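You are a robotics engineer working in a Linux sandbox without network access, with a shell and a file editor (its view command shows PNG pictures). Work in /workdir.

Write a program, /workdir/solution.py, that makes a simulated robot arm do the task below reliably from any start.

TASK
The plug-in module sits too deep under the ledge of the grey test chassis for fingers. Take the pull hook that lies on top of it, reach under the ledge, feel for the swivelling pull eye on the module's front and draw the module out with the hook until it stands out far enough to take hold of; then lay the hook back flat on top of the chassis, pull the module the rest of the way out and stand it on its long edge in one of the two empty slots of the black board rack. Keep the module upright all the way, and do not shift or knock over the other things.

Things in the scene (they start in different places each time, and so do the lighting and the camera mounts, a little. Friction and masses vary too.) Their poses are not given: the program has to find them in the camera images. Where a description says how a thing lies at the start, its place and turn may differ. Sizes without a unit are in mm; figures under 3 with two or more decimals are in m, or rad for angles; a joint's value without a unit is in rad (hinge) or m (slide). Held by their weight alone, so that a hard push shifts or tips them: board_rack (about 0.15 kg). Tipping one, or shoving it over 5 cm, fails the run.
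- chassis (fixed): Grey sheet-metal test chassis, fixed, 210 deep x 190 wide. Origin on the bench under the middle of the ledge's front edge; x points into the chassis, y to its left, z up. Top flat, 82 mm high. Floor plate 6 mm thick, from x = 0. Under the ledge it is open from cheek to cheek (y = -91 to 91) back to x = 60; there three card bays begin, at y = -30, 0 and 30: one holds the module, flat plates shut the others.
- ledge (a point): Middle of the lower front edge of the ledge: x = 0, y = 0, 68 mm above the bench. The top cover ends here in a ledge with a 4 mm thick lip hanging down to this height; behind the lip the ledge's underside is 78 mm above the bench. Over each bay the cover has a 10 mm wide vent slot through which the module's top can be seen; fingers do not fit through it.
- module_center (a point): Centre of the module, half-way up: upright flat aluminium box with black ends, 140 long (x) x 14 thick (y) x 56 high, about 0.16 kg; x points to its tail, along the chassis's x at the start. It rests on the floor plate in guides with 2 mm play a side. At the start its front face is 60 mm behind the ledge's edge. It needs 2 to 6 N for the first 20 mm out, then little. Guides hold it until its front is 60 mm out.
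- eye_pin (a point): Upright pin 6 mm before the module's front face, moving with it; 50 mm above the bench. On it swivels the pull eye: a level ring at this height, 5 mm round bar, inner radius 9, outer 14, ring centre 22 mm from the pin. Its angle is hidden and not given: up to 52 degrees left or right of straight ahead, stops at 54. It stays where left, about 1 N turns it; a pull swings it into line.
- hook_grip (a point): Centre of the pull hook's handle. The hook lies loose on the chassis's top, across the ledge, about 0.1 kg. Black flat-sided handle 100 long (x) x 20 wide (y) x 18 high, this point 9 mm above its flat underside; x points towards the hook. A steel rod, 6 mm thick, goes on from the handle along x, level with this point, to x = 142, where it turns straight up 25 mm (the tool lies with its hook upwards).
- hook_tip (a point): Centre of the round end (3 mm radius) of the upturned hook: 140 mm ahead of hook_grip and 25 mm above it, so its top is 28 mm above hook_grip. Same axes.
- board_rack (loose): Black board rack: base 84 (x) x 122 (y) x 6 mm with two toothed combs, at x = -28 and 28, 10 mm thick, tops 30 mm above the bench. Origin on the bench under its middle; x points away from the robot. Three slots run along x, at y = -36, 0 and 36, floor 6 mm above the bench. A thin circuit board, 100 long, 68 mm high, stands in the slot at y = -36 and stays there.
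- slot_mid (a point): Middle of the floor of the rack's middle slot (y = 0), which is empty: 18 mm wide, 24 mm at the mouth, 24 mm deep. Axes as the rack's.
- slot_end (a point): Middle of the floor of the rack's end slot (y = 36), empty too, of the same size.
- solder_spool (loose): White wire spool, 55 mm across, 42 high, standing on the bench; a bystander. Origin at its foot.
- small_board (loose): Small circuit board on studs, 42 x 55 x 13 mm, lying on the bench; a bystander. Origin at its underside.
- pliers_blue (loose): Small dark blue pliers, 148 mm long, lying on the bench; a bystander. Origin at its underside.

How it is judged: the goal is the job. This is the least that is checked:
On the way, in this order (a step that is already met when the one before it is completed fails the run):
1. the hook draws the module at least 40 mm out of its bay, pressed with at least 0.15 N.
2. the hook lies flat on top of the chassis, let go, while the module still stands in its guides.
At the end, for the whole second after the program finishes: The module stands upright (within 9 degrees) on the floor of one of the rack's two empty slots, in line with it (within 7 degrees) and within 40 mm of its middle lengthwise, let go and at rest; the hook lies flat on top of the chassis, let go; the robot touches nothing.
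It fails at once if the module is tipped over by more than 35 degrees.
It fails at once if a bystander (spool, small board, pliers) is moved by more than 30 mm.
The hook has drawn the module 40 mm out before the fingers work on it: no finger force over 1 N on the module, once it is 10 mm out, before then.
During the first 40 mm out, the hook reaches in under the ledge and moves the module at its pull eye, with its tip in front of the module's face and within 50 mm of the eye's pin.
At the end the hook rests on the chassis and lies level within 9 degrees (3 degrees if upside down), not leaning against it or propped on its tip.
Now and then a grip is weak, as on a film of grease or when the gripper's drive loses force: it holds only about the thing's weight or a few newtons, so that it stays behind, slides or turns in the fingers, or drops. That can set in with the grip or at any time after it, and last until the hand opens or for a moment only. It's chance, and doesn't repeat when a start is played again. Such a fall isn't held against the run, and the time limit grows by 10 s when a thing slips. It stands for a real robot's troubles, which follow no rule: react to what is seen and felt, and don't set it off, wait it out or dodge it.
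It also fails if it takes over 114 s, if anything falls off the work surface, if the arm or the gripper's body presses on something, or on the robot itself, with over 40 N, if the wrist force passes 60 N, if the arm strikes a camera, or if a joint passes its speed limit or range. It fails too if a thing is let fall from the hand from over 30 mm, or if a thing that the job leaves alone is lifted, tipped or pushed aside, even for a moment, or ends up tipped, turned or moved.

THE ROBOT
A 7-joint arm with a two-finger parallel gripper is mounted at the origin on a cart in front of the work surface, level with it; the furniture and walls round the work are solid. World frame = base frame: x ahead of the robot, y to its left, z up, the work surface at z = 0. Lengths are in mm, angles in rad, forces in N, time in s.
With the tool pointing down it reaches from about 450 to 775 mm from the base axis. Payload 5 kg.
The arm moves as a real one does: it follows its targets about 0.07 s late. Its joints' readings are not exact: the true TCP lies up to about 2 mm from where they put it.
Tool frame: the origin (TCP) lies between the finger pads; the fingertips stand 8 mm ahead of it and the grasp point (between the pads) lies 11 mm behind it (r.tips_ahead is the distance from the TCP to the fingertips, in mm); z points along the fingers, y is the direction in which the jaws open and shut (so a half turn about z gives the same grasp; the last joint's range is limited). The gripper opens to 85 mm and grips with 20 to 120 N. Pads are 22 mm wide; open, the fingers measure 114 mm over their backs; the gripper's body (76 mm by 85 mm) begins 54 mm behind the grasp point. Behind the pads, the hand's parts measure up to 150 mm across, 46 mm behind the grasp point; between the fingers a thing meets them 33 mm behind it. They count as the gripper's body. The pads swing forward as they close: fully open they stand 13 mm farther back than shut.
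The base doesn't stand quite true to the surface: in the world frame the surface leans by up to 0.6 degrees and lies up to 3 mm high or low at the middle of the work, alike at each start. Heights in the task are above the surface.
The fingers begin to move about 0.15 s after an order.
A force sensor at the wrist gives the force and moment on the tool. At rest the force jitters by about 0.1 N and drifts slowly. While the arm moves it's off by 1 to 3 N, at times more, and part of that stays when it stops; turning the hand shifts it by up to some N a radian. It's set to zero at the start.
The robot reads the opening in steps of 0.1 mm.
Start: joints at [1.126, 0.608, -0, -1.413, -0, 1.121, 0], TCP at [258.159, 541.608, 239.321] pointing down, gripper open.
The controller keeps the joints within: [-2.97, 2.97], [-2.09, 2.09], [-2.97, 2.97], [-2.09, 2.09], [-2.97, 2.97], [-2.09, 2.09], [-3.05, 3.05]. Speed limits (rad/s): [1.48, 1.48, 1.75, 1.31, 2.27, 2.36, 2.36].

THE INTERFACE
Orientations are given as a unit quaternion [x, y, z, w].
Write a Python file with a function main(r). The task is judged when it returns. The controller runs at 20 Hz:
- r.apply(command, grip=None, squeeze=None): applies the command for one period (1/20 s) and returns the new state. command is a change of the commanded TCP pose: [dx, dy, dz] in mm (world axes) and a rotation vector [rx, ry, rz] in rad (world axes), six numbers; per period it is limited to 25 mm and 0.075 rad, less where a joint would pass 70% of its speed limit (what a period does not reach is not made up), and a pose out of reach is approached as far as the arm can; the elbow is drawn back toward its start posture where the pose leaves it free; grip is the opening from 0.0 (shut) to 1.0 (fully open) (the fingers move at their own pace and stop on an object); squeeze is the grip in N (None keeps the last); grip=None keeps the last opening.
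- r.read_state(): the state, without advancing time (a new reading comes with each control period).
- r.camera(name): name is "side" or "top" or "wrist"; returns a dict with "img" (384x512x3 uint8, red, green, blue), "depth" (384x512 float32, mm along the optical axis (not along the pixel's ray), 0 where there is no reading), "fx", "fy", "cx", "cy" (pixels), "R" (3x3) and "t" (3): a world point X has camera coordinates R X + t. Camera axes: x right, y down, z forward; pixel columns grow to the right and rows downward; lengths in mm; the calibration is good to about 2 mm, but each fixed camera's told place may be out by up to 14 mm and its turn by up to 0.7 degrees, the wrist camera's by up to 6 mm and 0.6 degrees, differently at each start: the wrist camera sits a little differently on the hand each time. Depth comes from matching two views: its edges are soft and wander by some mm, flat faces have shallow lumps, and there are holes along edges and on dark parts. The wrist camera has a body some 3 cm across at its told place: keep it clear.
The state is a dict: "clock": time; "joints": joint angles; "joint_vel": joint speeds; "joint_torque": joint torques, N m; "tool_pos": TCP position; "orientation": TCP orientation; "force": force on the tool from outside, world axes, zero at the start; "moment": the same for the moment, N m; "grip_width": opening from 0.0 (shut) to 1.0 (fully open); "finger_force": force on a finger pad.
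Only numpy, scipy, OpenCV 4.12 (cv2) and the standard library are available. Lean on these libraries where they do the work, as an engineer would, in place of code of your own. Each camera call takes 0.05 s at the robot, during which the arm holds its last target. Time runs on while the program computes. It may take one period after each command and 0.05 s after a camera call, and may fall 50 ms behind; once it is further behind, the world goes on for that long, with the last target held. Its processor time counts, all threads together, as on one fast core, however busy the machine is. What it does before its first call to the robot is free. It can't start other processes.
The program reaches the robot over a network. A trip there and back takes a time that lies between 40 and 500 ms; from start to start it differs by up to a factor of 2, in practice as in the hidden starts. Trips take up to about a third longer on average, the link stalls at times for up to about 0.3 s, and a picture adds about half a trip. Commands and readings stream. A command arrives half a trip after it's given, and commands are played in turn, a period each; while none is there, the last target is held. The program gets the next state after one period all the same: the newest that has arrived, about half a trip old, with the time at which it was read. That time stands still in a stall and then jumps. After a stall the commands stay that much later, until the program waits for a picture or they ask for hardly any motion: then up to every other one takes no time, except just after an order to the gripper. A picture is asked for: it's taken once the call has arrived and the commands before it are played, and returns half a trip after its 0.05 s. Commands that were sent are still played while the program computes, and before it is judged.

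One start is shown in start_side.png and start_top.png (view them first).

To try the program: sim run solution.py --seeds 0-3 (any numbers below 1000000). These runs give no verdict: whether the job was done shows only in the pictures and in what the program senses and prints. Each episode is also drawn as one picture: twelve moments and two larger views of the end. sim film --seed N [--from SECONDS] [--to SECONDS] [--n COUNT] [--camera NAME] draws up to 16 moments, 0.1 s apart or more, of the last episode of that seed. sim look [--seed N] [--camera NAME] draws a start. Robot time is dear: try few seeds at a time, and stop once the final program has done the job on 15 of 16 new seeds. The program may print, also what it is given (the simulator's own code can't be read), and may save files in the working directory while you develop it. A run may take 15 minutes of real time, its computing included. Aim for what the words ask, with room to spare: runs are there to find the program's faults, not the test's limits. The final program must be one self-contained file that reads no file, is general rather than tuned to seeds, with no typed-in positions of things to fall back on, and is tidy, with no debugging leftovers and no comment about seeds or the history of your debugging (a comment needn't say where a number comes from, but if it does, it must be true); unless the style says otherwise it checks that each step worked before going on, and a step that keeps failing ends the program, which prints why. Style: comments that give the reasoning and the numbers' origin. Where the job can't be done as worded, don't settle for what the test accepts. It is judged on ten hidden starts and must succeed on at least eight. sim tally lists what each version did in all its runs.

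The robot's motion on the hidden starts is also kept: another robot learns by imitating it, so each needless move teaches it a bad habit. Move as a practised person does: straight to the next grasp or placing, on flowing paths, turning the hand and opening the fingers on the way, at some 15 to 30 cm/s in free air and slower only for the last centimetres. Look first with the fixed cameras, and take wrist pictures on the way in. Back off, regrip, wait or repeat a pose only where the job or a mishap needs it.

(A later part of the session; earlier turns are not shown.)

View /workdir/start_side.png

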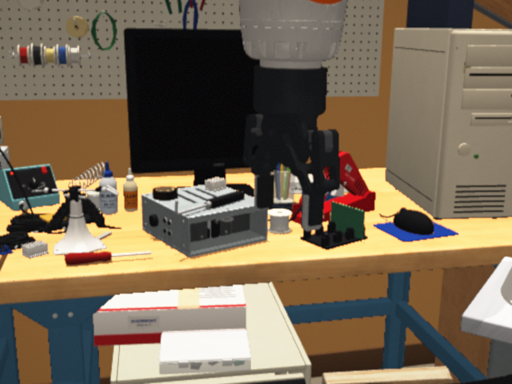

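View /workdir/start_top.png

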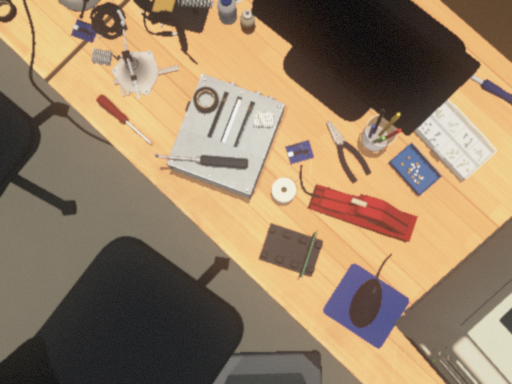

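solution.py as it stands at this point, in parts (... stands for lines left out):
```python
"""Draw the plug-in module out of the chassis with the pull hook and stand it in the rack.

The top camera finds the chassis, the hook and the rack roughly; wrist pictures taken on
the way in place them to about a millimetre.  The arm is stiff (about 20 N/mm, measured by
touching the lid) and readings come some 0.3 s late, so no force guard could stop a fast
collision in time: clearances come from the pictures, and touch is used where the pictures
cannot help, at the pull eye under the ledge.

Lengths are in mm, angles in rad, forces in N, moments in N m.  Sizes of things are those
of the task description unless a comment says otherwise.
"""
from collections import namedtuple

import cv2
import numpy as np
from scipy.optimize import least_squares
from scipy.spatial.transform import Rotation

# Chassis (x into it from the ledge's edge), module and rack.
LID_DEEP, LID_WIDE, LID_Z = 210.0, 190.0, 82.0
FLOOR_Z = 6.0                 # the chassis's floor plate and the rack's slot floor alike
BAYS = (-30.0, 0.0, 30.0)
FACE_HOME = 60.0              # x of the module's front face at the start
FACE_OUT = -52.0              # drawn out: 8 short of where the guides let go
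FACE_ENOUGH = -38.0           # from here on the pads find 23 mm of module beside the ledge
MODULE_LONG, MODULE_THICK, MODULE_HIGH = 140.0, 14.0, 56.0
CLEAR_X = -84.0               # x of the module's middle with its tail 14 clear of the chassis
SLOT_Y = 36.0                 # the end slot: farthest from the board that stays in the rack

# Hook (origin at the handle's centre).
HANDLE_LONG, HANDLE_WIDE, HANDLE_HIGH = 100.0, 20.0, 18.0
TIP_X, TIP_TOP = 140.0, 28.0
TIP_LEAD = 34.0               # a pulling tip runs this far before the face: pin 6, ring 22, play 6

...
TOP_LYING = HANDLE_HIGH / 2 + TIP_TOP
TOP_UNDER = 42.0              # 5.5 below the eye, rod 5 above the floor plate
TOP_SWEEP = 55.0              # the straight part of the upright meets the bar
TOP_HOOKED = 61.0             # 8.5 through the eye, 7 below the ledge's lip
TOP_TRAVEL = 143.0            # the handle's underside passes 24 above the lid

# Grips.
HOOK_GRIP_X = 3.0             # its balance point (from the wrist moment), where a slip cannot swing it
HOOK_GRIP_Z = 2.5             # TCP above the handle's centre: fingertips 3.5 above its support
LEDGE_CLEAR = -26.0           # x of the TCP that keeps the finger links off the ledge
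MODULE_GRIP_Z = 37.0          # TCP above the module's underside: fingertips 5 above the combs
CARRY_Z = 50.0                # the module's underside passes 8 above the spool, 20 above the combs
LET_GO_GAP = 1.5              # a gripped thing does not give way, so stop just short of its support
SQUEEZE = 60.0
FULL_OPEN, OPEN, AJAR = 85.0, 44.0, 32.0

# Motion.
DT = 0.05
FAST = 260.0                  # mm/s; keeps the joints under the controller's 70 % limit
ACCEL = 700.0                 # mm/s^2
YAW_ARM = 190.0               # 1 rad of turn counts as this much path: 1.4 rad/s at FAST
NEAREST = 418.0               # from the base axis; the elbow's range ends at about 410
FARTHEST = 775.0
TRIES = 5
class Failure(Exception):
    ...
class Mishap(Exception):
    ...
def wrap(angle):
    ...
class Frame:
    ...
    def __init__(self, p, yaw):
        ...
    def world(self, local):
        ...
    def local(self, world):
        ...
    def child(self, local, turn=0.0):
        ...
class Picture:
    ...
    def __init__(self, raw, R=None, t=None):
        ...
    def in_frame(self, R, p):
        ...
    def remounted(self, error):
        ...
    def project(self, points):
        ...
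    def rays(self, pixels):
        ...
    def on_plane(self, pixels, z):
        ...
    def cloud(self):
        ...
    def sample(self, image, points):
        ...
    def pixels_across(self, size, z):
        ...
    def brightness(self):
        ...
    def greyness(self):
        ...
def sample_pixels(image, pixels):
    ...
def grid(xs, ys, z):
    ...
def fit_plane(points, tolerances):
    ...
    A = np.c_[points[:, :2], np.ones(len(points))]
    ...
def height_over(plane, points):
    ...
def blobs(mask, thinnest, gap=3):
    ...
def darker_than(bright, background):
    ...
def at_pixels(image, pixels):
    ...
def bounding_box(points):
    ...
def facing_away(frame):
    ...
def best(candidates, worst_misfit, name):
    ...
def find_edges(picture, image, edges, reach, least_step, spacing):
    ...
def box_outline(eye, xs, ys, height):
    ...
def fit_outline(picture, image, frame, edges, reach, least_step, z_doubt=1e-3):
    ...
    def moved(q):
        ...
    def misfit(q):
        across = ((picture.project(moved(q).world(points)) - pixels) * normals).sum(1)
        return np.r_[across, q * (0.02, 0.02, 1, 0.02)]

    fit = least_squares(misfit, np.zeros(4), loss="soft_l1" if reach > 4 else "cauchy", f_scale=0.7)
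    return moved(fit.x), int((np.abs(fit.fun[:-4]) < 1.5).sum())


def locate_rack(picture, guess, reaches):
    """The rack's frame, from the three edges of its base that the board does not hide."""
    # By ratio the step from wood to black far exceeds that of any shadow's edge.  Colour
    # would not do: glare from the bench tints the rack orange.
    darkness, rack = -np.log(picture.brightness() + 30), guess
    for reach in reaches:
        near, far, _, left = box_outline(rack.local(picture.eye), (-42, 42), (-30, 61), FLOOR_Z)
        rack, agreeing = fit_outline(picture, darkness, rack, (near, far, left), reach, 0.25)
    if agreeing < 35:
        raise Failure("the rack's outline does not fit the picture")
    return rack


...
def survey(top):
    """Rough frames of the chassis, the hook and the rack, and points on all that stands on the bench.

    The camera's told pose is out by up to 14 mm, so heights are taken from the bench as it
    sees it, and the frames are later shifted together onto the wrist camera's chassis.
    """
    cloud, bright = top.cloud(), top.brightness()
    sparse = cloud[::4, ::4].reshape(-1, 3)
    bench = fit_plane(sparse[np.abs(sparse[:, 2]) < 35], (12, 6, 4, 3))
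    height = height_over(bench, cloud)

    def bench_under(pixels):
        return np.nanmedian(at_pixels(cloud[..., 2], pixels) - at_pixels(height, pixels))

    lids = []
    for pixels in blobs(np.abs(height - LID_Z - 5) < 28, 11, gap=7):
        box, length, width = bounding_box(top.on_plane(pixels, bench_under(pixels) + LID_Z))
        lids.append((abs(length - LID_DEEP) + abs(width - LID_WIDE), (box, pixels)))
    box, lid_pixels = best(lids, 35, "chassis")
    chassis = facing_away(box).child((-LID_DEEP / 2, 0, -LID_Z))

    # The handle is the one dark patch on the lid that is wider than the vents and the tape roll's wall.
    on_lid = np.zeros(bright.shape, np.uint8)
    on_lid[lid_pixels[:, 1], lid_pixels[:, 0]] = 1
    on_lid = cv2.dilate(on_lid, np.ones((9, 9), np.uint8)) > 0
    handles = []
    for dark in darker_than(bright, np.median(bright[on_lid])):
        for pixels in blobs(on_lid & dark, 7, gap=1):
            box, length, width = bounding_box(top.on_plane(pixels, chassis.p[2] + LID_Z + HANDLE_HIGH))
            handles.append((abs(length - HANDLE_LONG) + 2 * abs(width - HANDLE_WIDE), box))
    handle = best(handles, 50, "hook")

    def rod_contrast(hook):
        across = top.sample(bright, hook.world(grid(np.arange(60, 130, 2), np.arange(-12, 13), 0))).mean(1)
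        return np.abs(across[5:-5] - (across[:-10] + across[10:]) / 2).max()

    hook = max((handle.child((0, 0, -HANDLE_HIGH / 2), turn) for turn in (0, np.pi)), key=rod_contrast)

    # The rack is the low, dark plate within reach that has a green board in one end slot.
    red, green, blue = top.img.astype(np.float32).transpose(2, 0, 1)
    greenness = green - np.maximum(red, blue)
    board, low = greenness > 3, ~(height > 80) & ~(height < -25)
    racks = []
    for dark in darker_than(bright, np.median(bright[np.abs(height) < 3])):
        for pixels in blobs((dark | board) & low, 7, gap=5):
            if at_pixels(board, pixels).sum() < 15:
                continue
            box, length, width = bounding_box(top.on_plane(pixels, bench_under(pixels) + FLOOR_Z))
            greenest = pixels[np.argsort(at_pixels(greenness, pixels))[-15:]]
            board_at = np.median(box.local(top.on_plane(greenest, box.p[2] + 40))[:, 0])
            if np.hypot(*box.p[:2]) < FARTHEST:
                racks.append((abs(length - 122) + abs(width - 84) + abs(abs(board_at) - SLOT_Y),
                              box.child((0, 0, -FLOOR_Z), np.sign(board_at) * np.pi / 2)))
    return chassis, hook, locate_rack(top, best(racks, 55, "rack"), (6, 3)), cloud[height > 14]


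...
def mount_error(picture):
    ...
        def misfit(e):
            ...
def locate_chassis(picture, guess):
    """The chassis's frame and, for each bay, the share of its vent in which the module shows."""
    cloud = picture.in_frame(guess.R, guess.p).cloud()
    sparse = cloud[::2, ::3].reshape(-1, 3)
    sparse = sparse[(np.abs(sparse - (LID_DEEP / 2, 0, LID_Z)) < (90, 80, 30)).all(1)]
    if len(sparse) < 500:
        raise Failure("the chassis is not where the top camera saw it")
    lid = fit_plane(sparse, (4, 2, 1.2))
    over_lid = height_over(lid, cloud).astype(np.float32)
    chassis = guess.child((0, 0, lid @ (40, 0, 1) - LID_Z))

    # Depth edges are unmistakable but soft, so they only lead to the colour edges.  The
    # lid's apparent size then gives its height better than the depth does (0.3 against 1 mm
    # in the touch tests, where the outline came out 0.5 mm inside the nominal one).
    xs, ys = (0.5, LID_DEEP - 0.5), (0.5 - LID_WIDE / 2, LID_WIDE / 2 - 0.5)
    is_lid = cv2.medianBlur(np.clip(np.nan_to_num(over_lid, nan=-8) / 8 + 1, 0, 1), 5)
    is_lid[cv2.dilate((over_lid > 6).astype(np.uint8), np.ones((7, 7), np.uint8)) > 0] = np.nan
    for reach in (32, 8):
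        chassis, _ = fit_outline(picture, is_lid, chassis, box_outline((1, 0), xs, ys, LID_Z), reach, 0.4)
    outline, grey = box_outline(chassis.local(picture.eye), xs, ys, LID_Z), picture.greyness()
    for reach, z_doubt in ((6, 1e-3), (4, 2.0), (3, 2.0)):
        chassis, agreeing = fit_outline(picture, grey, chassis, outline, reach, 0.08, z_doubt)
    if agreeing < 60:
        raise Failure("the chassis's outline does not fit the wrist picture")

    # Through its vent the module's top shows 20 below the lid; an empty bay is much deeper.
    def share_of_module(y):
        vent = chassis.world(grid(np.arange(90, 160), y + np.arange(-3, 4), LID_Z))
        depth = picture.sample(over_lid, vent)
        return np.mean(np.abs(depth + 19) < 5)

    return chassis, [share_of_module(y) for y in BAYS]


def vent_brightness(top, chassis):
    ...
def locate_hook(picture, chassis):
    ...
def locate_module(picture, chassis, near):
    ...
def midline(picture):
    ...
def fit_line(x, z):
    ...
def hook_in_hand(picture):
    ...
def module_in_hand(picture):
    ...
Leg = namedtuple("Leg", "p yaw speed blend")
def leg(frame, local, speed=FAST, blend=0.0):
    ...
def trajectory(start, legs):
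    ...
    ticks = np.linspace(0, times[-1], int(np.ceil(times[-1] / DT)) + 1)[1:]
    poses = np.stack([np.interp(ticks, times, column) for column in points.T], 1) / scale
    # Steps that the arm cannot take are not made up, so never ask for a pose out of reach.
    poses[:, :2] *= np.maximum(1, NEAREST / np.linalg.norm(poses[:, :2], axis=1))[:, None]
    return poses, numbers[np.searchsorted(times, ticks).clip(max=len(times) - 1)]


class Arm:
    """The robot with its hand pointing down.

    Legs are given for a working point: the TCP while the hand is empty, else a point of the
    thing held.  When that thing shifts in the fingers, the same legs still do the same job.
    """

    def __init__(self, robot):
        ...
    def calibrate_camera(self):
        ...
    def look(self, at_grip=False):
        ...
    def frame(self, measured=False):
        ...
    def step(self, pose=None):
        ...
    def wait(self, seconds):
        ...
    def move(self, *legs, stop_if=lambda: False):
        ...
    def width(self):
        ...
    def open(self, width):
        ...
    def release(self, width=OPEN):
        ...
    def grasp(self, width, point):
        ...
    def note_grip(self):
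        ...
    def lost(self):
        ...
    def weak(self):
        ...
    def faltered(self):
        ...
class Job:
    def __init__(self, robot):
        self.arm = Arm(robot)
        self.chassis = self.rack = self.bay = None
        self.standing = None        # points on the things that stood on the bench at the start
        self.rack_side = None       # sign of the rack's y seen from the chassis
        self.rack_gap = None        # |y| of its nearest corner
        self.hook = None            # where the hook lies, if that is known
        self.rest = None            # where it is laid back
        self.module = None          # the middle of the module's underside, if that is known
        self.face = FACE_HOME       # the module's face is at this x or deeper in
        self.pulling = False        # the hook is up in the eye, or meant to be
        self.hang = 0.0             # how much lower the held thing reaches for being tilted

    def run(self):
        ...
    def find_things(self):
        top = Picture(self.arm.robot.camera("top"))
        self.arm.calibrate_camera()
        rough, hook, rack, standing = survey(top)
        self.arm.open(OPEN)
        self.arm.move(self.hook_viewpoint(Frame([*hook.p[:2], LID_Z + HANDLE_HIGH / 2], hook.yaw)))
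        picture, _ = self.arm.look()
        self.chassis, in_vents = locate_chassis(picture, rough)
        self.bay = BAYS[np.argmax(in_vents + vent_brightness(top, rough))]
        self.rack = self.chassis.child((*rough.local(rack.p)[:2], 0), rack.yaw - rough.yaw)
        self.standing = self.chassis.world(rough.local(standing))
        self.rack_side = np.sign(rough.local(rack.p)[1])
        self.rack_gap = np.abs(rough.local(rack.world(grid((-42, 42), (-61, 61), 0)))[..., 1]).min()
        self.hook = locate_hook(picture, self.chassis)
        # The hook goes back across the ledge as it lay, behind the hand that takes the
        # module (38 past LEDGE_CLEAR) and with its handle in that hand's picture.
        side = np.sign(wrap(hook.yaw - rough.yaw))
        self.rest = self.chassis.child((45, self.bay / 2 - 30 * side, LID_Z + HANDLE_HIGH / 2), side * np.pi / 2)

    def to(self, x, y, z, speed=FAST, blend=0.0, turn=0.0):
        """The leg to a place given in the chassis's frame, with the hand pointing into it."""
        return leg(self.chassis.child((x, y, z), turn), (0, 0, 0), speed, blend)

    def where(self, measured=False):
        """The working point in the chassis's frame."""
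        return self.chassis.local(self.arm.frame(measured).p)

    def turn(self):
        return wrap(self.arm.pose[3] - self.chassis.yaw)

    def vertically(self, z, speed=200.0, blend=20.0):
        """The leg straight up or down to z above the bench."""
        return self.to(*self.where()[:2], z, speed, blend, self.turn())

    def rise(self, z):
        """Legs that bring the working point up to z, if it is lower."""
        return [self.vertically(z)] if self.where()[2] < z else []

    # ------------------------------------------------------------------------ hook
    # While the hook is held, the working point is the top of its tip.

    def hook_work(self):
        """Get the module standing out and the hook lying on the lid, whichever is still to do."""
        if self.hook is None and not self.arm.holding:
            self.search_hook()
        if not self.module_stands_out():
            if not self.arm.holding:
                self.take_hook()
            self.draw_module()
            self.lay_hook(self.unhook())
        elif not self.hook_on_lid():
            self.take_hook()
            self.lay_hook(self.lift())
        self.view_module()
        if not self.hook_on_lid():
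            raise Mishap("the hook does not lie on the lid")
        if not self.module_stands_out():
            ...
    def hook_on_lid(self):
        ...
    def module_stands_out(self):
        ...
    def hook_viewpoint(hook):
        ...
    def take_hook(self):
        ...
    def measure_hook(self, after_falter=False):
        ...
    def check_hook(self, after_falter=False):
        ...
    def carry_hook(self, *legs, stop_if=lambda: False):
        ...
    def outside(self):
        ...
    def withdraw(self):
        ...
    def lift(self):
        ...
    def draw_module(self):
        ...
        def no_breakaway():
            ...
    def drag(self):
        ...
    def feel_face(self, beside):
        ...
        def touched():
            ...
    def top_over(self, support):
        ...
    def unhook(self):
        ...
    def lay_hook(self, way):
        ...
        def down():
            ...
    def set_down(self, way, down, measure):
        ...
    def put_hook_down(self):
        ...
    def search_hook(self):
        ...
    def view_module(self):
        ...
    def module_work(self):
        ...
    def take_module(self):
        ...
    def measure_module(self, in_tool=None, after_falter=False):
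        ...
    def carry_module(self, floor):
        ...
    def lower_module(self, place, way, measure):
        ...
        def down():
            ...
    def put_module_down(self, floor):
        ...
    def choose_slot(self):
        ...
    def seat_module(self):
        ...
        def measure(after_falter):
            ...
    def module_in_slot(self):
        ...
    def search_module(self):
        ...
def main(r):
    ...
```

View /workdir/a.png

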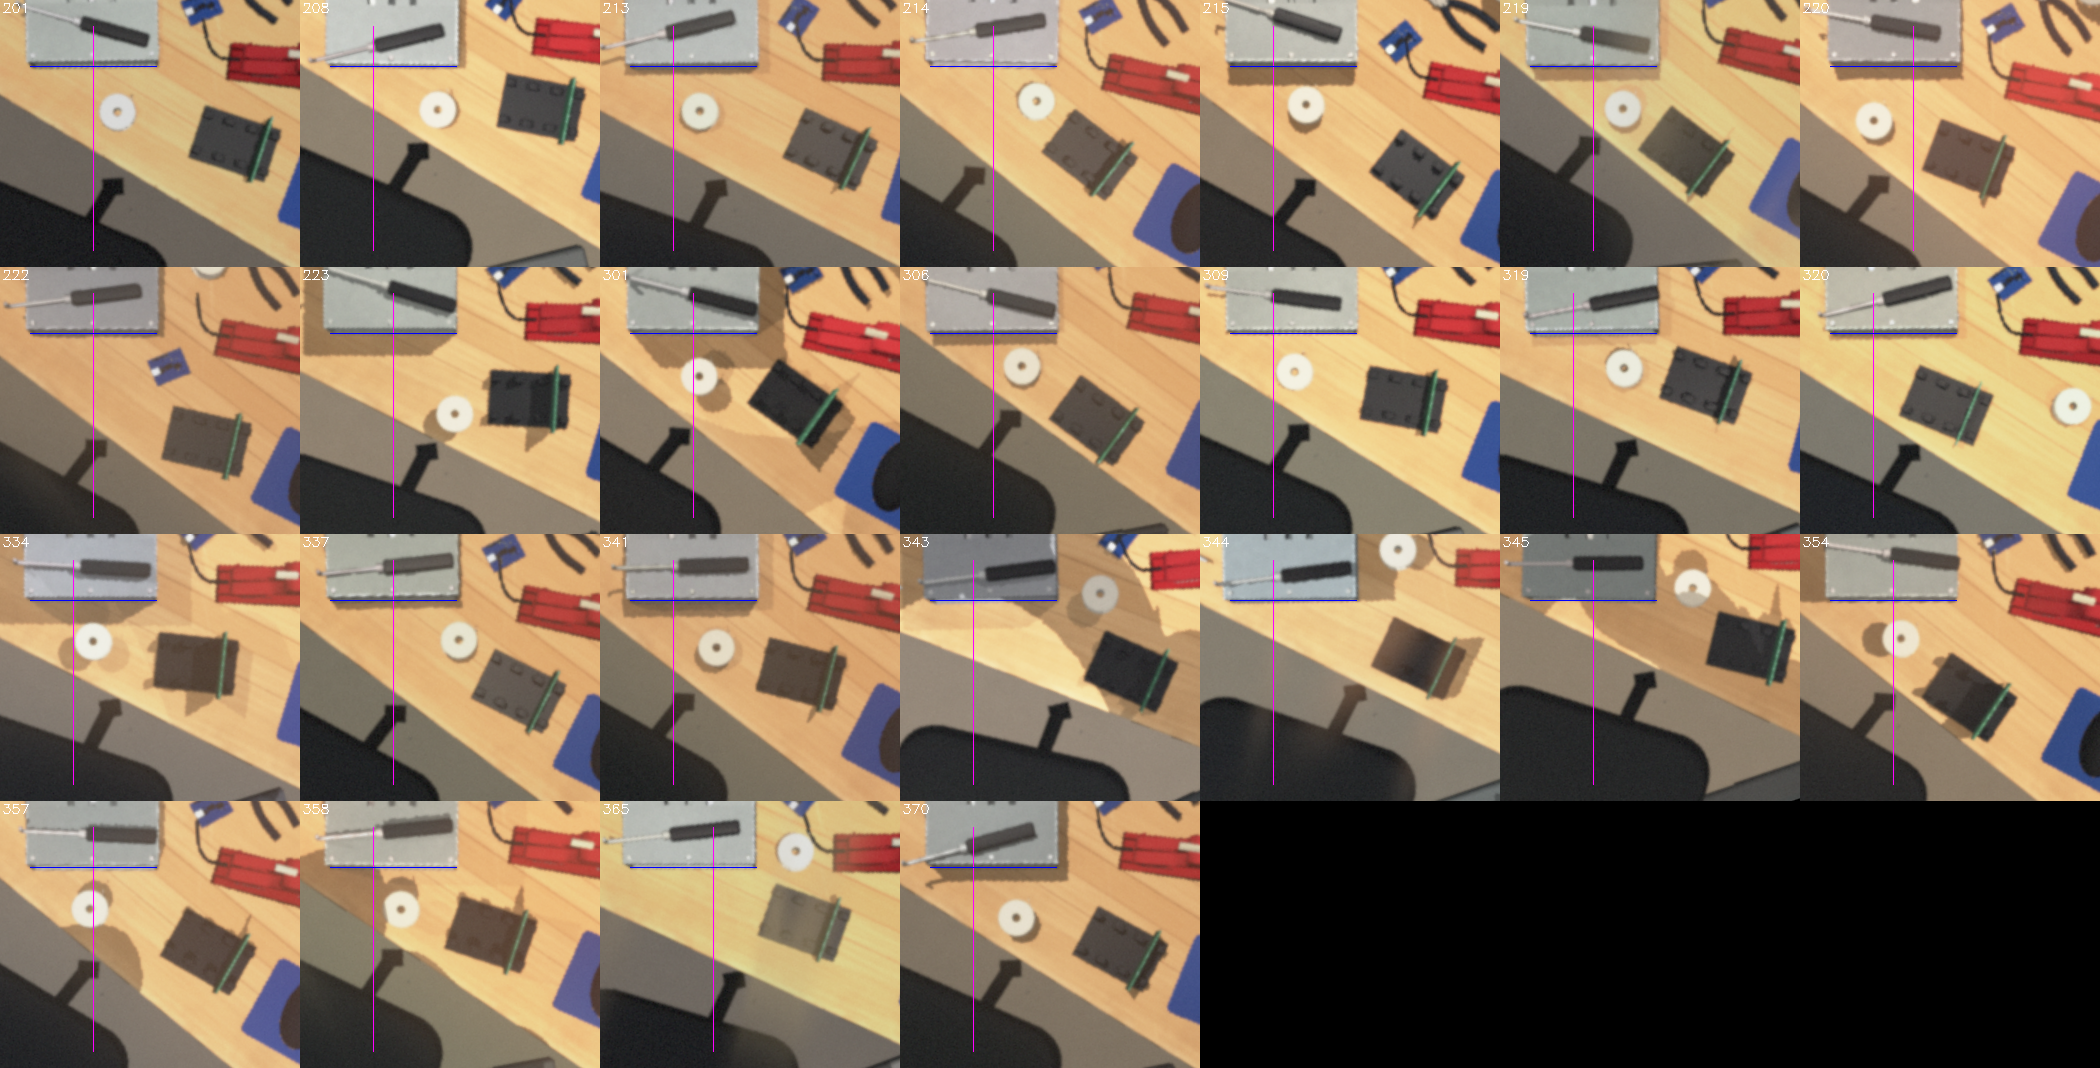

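```bash
cd /workdir && cp solution.py before_obstacles.py && python3 - <<'E'
s=open('solution.py').read()
def rep(a,b,n=1):
    global s
    assert s.count(a)==n,(a,s.count(a)); s=s.replace(a,b)
def span(a,b,new):
    global s
    i=s.index(a); j=s.index(b,i); s=s[:i]+new+s[j:]

rep('''cannot help, at the pull eye under the ledge.
''','''cannot help, at the pull eye under the ledge.  The spool and the rack can stand close before
the ledge, so all low moves are planned around what the top camera saw on the bench.
''')
rep('''SLOT_Y = 36.0 ''','''PIVOT_X = 74.0                # the middle of what is then still in the guides
SPOOL_RADIUS, SPOOL_HIGH = 27.5, 42.0
SLOT_Y = 36.0 ''')
rep('''CLEAR_X = -84.0 ''','''CLEAR_X = -84.0 ''')
s=s.replace('''PIVOT_X = 74.0                # the middle of what is then still in the guides
''','')
rep('''FACE_ENOUGH = -38.0 ''','''PIVOT_X = 74.0                # the middle of what is then still in the bay
FACE_ENOUGH = -38.0 ''')
rep('''CARRY_Z = 50.0 ''','''HIGH_GRIP_Z = 48.0            # the same next to the spool: fingertips 4 above it, 16 of module between them
CARRY_Z = 50.0 ''')
rep('''TRIES = 5
''','''MARGIN = 8.0                  # room wanted beside a thing; half of it will do above one
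TRIES = 5
''')

# ---- perception
rep('''def locate_rack(picture, guess, reaches):''','''def lid_outline(eye):
    """In touch tests the chassis's outline came out 0.5 inside the nominal one."""
    return box_outline(eye, (0.5, LID_DEEP - 0.5), (0.5 - LID_WIDE / 2, LID_WIDE / 2 - 0.5), LID_Z)


def spool_outline(eye):
    """Twelve tangents to the spool's silhouette as seen from eye."""
    edges = []
    for angle in np.arange(12) * np.pi / 6:
        out, along = Frame((0, 0, 0), angle).R.T[:2]
        middle = SPOOL_RADIUS * out + (0, 0, 0 if out @ eye > SPOOL_RADIUS else SPOOL_HIGH)
        edges.append((middle - 3 * along, middle + 3 * along, out))
    return edges


def locate_rack(picture, guess, reaches):''')
span('''    # Depth edges are unmistakable''','''    is_lid = cv2.medianBlur''','''    # Depth edges are unmistakable but soft, so they only lead to the colour edges.  The
    # lid's apparent size then gives its height better than the depth does (0.3 against 1 mm
    # in the touch tests).
''')
rep("box_outline((1, 0), xs, ys, LID_Z), reach, 0.4)","lid_outline((1, 0)), reach, 0.4)")
rep("outline, grey = box_outline(chassis.local(picture.eye), xs, ys, LID_Z), picture.greyness()","outline, grey = lid_outline(chassis.local(picture.eye)), picture.greyness()")
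rep('''    """Rough frames of the chassis, the hook and the rack, and points on all that stands on the bench.
''','''    """Rough frames of the chassis, the hook and the rack, and the bystanders as obstacles.
''')
rep("cloud, bright = top.cloud(), top.brightness()\n    sparse","cloud, bright, grey = top.cloud(), top.brightness(), top.greyness()\n    sparse")
rep('''(-LID_DEEP / 2, 0, -LID_Z))

''','''(-LID_DEEP / 2, 0, -LID_Z))
    chassis, _ = fit_outline(top, grey, chassis, lid_outline(chassis.local(top.eye)), 4, 0.08)

''')
rep('''    return chassis, hook, locate_rack(top, best(racks, 55, "rack"), (6, 3)), cloud[height > 14]
''','''    rack = locate_rack(top, best(racks, 55, "rack"), (6, 3))

    # Whatever else stands on the bench is taken point by point.  Depth smears edges, so leave
    # out 12 around the things whose shape is known.
    rest = (height > 8) & (np.linalg.norm(cloud - chassis.p, axis=-1) < 450)
    rest &= (np.abs(chassis.local(cloud)[..., :2] - (LID_DEEP / 2, 0)) > (LID_DEEP / 2 + 12, LID_WIDE / 2 + 12)).any(-1)
    rest &= (np.abs(rack.local(cloud)[..., :2]) > (42 + 12, 61 + 12)).any(-1)
    bystanders = []
    for pixels in blobs(rest, 3):
        points, tall = at_pixels(cloud, pixels), np.nanpercentile(at_pixels(height, pixels), 75)
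        box, length, width = bounding_box(top.on_plane(pixels, bench_under(pixels) + tall))
        if abs(tall - SPOOL_HIGH) < 8 and 40 < width and length < 85:
            # The spool can leave mere millimetres, so place it by its colour edge.
            spool = box.child((0, 0, -tall))
            for reach in (6, 3):
                spool, agreeing = fit_outline(top, grey, spool, spool_outline(spool.local(top.eye)), reach, 0.06)
            if agreeing >= 24:
                bystanders.append([(*spool.p[:2], SPOOL_HIGH, SPOOL_RADIUS)])
                continue
        use = (pixels % 2 == 0).all(1) & at_pixels(rest, pixels)
        bystanders.append(np.c_[points[use, :2], at_pixels(height, pixels)[use] + 3, np.zeros(use.sum())])
    return chassis, hook, rack, np.concatenate([np.empty((0, 4)), *bystanders])
''')

# ---- planning
rep('''class Arm:
''','''# ---------------------------------------------------------------------------- keeping clear
# An obstacle is an upright cylinder (x, y, z of its top, radius).  A part of what moves is a
# box about the working point (x of its middle, half length, half width, z of its underside).

def row(frame, start, end, radius):
    """Obstacles that stand side by side from start to end, both given at the height of their tops."""
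    points = frame.world(np.linspace(start, end, int(np.linalg.norm(np.subtract(end, start)) / 6) + 2))
    return np.c_[points, np.full(len(points), radius)]


def rack_obstacles(rack):
    """Its combs, its board and the rim of its base."""
    rows = [row(rack, (-50, -SLOT_Y, 74), (50, -SLOT_Y, 74), 2)]
    for s in (-1, 1):
        rows += [row(rack, (28 * s, -56, 30), (28 * s, 56, 30), 5),
                 row(rack, (40 * s, -59, FLOOR_Z), (40 * s, 59, FLOOR_Z), 2),
                 row(rack, (-40, 59 * s, FLOOR_Z), (40, 59 * s, FLOOR_Z), 2)]
    return np.concatenate(rows)


def finger_parts(point, opening):
    """The fingers, for a working point at point: 14.5 thick, at their tips 8 (from wrist pictures)."""
    x, _, z = -np.array(point)
    return [(x, 12, opening / 2 + 8, z - 8), (x, 14, opening / 2 + 14.5, z + 2)]


MODULE_PART = (0, MODULE_LONG / 2, MODULE_THICK / 2, 0)
HOOK_PARTS = [(-43, 47, 4, -TIP_TOP - 4), (-TIP_X, HANDLE_LONG / 2, HANDLE_WIDE / 2, -TOP_LYING)]


def along(*legs):
    """Poses (x, y, z, yaw) every 6 mm or so from the end of the first leg to the end of the last."""
    corners = np.array([[*l.p, l.yaw] for l in legs])
    return np.concatenate([np.linspace(a, b, int(np.linalg.norm(b - a) / 6) + 2) for a, b in zip(corners, corners[1:])])


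def room(parts, poses, obstacles):
    """The least room between the parts and the obstacles at each pose, up to MARGIN; negative if they overlap."""
    flat = poses.reshape(-1, 4)
    least = np.full(len(flat), MARGIN)
    cos, sin = np.cos(flat[:, 3:]), np.sin(flat[:, 3:])
    for middle, half_length, half_width, underside in parts:
        centres = flat[:, :3] + np.c_[middle * cos, middle * sin, np.full(len(flat), underside)]
        reach = np.hypot(half_length, half_width) + MARGIN + obstacles[:, 3:]
        near = obstacles[(np.abs(obstacles[:, :2] - obstacles[:, :2].clip(centres.min(0)[:2], centres.max(0)[:2])) < reach).all(1)
                         & (obstacles[:, 2] > centres[:, 2].min() - MARGIN / 2)]
        dx, dy, dz = (near[:, :3] - centres[:, None]).transpose(2, 0, 1)
        x, y = np.abs(cos * dx + sin * dy) - half_length, np.abs(cos * dy - sin * dx) - half_width
        beside = np.hypot(x.clip(min=0), y.clip(min=0)) + np.maximum(x, y).clip(max=0) - near[:, 3]
        least = np.minimum(least, np.maximum(beside, -2 * dz).min(1, initial=MARGIN))
    return least.reshape(poses.shape[:-1])


def crowding(parts, poses, obstacles):
    """A cost for each pose: nothing where there is MARGIN of room, and growing fast below that."""
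    return (MARGIN - room(parts, poses, obstacles)) ** 2


def steer(parts, start, legs, obstacles):
    """Swing the hand about the working point just enough to keep clear; returns the cost and the legs.

    One swing is chosen for each leg's end, by dynamic programming.
    """
    swings = np.linspace(-0.6, 0.6, 25)
    number = np.arange(len(swings))
    cost, choices = np.where(np.isclose(swings, 0), 0, np.inf), []
    for before, after in zip([start, *legs], legs):
        poses = along(before, after)
        crowded = crowding(parts, poses[:, None] + np.outer(swings, (0, 0, 0, 1)), obstacles)
        passed = np.rint(np.linspace(number[:, None], number[None], len(poses))).astype(int)      # pose, from, to
        total = cost[:, None] + crowded[np.arange(len(poses))[:, None, None], passed].sum(0)
        total += 10 * swings ** 2 + 400 / len(poses) * (swings[:, None] - swings) ** 2
        cost, choices = total.min(0), [total.argmin(0), *choices]
    chosen, steered = cost.argmin(), []
    for l, choice in zip(legs[::-1], choices):
        steered.insert(0, l._replace(yaw=l.yaw + swings[chosen]))
        chosen = choice[chosen]
    return cost.min(), steered


# ---------------------------------------------------------------------------- the arm

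class Arm:
''')

# ---- job
rep('''        self.standing = None        # points on the things that stood on the bench at the start
''','''        self.bystanders = None      # as obstacles, with the chassis's cheeks
        self.lane = None            # the line, through PIVOT_X in the bay, along which the module leaves
        self.bearing = None         # how far it moves to the left of that, once out of the guides
''')
rep("rough, hook, rack, standing = survey(top)","rough, hook, rack, bystanders = survey(top)")
rep('''        self.standing = self.chassis.world(rough.local(standing))
''','''        bystanders[:, :3] = self.chassis.world(rough.local(bystanders[:, :3] + (0, 0, rough.p[2])))
        cheeks = [row(self.chassis, (2, y, LID_Z), (FACE_HOME, y, LID_Z), 2) for y in (-93, 93)]
        self.bystanders = np.concatenate([bystanders, *cheeks])
''')
rep('''side * np.pi / 2)

    def to(''','''side * np.pi / 2)
        self.choose_lane()

    def obstacles(self):
        return np.concatenate([self.bystanders, rack_obstacles(self.rack)])

    def choose_lane(self):
        """Plan the module's way out: straight and then toward the rack, unless something stands there.

        With 28 of it left in the bay, the guides' play lets it lie 0.14 rad askew; half of
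        that is used at most, which is worth 9 at the place where the spool can stand.
        """
        obstacles, plans = self.obstacles(), []
        for skew in (0, 0.025, -0.025, 0.05, -0.05, 0.07, -0.07):
            self.lane = self.chassis.child((PIVOT_X, self.bay, 0), skew)
            for toward_rack in (35, 20, 5, -10, -25):
                self.bearing = toward_rack * self.rack_side
                gaps = room([MODULE_PART], along(self.on_lane(MODULE_LONG / 2, FLOOR_Z), *self.way_out()), obstacles)
                plans.append((np.sum((MARGIN - gaps) ** 2), gaps.min(), self.lane, self.bearing))
            if min(plan[0] for plan in plans) == 0:
                break
        _, gap, self.lane, self.bearing = min(plans, key=lambda plan: plan[0])
        if gap < 0:
            raise Failure(f"something on the bench stands {-gap:.0f} mm into the module's only way out, "
                          "and the job is to shift nothing")

    def on_lane(self, x, z, speed=FAST, blend=0.0, left=0.0):
        """The leg to the lane's point at the chassis's x, with the hand pointing along it."""
        return leg(self.lane, (x - PIVOT_X, left, z), speed, blend)

    def way_out(self):
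        """Legs for the module: straight until its tail is 15 out of the bay, then sideways, then up.

        The lip leaves no room to lift before the tail is out.
        """
        return [self.on_lane(FACE_HOME - 15 - MODULE_LONG / 2, FLOOR_Z + 0.7, 130, 8),
                self.on_lane(CLEAR_X, FLOOR_Z + 1.2, 160, 6, self.bearing),
                self.on_lane(CLEAR_X - 3, CARRY_Z, 180, 15, 1.3 * self.bearing)]

    def to(''')
rep('''    def turn(self):
''','''    def here(self):
        """The leg that ends where the arm is."""
        return Leg(self.arm.frame().p, self.arm.pose[3], FAST, 0.0)

    def turn(self):
''')
open('solution.py','w').write(s)
E
cat > t14.py <<'E'
import sys,time,numpy as np,cv2,keys
import solution as S
cv2.setNumThreads(1)
ims=[]
for s,t in keys.tops():
    top=S.Picture(t); t0=time.process_time(); c,h,r,b=S.survey(top); dt=time.process_time()-t0
    X,Y=np.meshgrid(np.arange(100,-260,-1.8),np.arange(140,-310,-1.8),indexing='ij')
    px=top.project(c.world(np.stack([X,Y,0*X+42],-1))).astype(np.float32)
    im=cv2.remap(t['img'][...,::-1].copy(),px[...,0],px[...,1],cv2.INTER_LINEAR)
    L=c.local(b[:,:3])
    for (x,y,_),o in zip(L,b): cv2.circle(im,(int((140-y)/1.8*8),int((100-x)/1.8*8)),int(max(o[3]/1.8,.5)*8),(0,160,0) if o[3] else (255,255,0),1,shift=3)
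    cv2.putText(im,str(s),(2,190),0,.45,(255,255,255)); ims.append(im)
    print(s,'%.2f'%dt,len(b),L[b[:,3]>0,:2].round(1))
ims+=[ims[0]*0]*(-len(ims)%8)
cv2.imwrite('a.png',np.vstack([np.hstack(ims[i:i+8]) for i in range(0,len(ims),8)]))
E
python3 t14.py | paste - -
```

View /workdir/a.png

```text
0 0.10 4380 [[  71.7 -154.6]]	1 0.08 3983 [[  32.3 -186.8]]
2 0.09 4549 [[  61.2 -155.9]]	3 0.08 4197 [[  -1.6 -155.9]]
4 0.08 4479 [[  38.  -195.4]]	5 0.08 4528 [[  25.8 -169.3]]
6 0.07 4441 [[  46.5 -155.5]]	7 0.08 4094 [[  10.2 -167.8]]
8 0.08 4278 [[  36.7 -177.5]]	100 0.07 4259 [[  78.4 -153.1]]
200 0.08 4822 [[  42.2 -159.6]]	201 0.08 4747 [[-70.3 -33. ]]
202 0.08 4727 [[  14.3 -165.1]]	203 0.08 4738 [[  30.4 -151.3]]
204 0.08 4099 [[  17.6 -156.2]]	205 0.07 4720 []
206 0.08 3943 [[  71.2 -154.3]]	207 0.09 4131 [[  50.6 -154.3]]
208 0.08 4331 [[-64.5 -65.7]]	209 0.08 5177 [[  49.1 -150.4]]
210 0.08 4237 [[  18.  -166.2]]	211 0.09 4919 [[ -85.2 -279.7]]
212 0.08 4362 [[   5.1 -161.6]]	213 0.08 5495 [[-66.6  -7.6]]
214 0.08 5454 [[-52.2 -66.6]]	215 0.07 5044 [[-58.6 -18.7]]
216 0.08 4283 [[  46.3 -151.7]]	217 0.08 4212 [[  73.7 -155.5]]
218 0.09 4561 [[ -21.7 -152.2]]	219 0.08 4208 [[-62.8 -42.8]]
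220 0.07 5756 [[-83.2  31.6]]	221 0.08 4365 [[  39.6 -149.4]]
222 0.07 5353 [[ 111.9 -171.5]]	223 0.08 5243 [[-121.6  -92.8]]
301 0.08 4939 [[-64.8  -8.6]]	306 0.08 4448 [[-50.5 -39.9]]
309 0.08 4694 [[-59.   -0.9]]	319 0.08 5115 [[-52.7 -42.9]]
320 0.07 5299 [[-112.5 -263.7]]	334 0.09 5464 [[-61.7  -0.7]]
337 0.07 5251 [[-62.4 -94.3]]	341 0.08 5363 [[-69.2 -33.5]]
343 0.08 4731 [[   5.  -158.4]]	344 0.08 4328 [[  72.4 -156.4]]
345 0.08 4070 [[  21.2 -150.7]]	354 0.08 5113 [[-57.3 -11.7]]
357 0.08 5228 [[-61.4   6.3]]	358 0.08 4816 [[-62.3 -12.6]]
365 0.08 4917 [[  22.6 -154.5]]	370 0.08 4970 [[-76.1 -32.9]]
```

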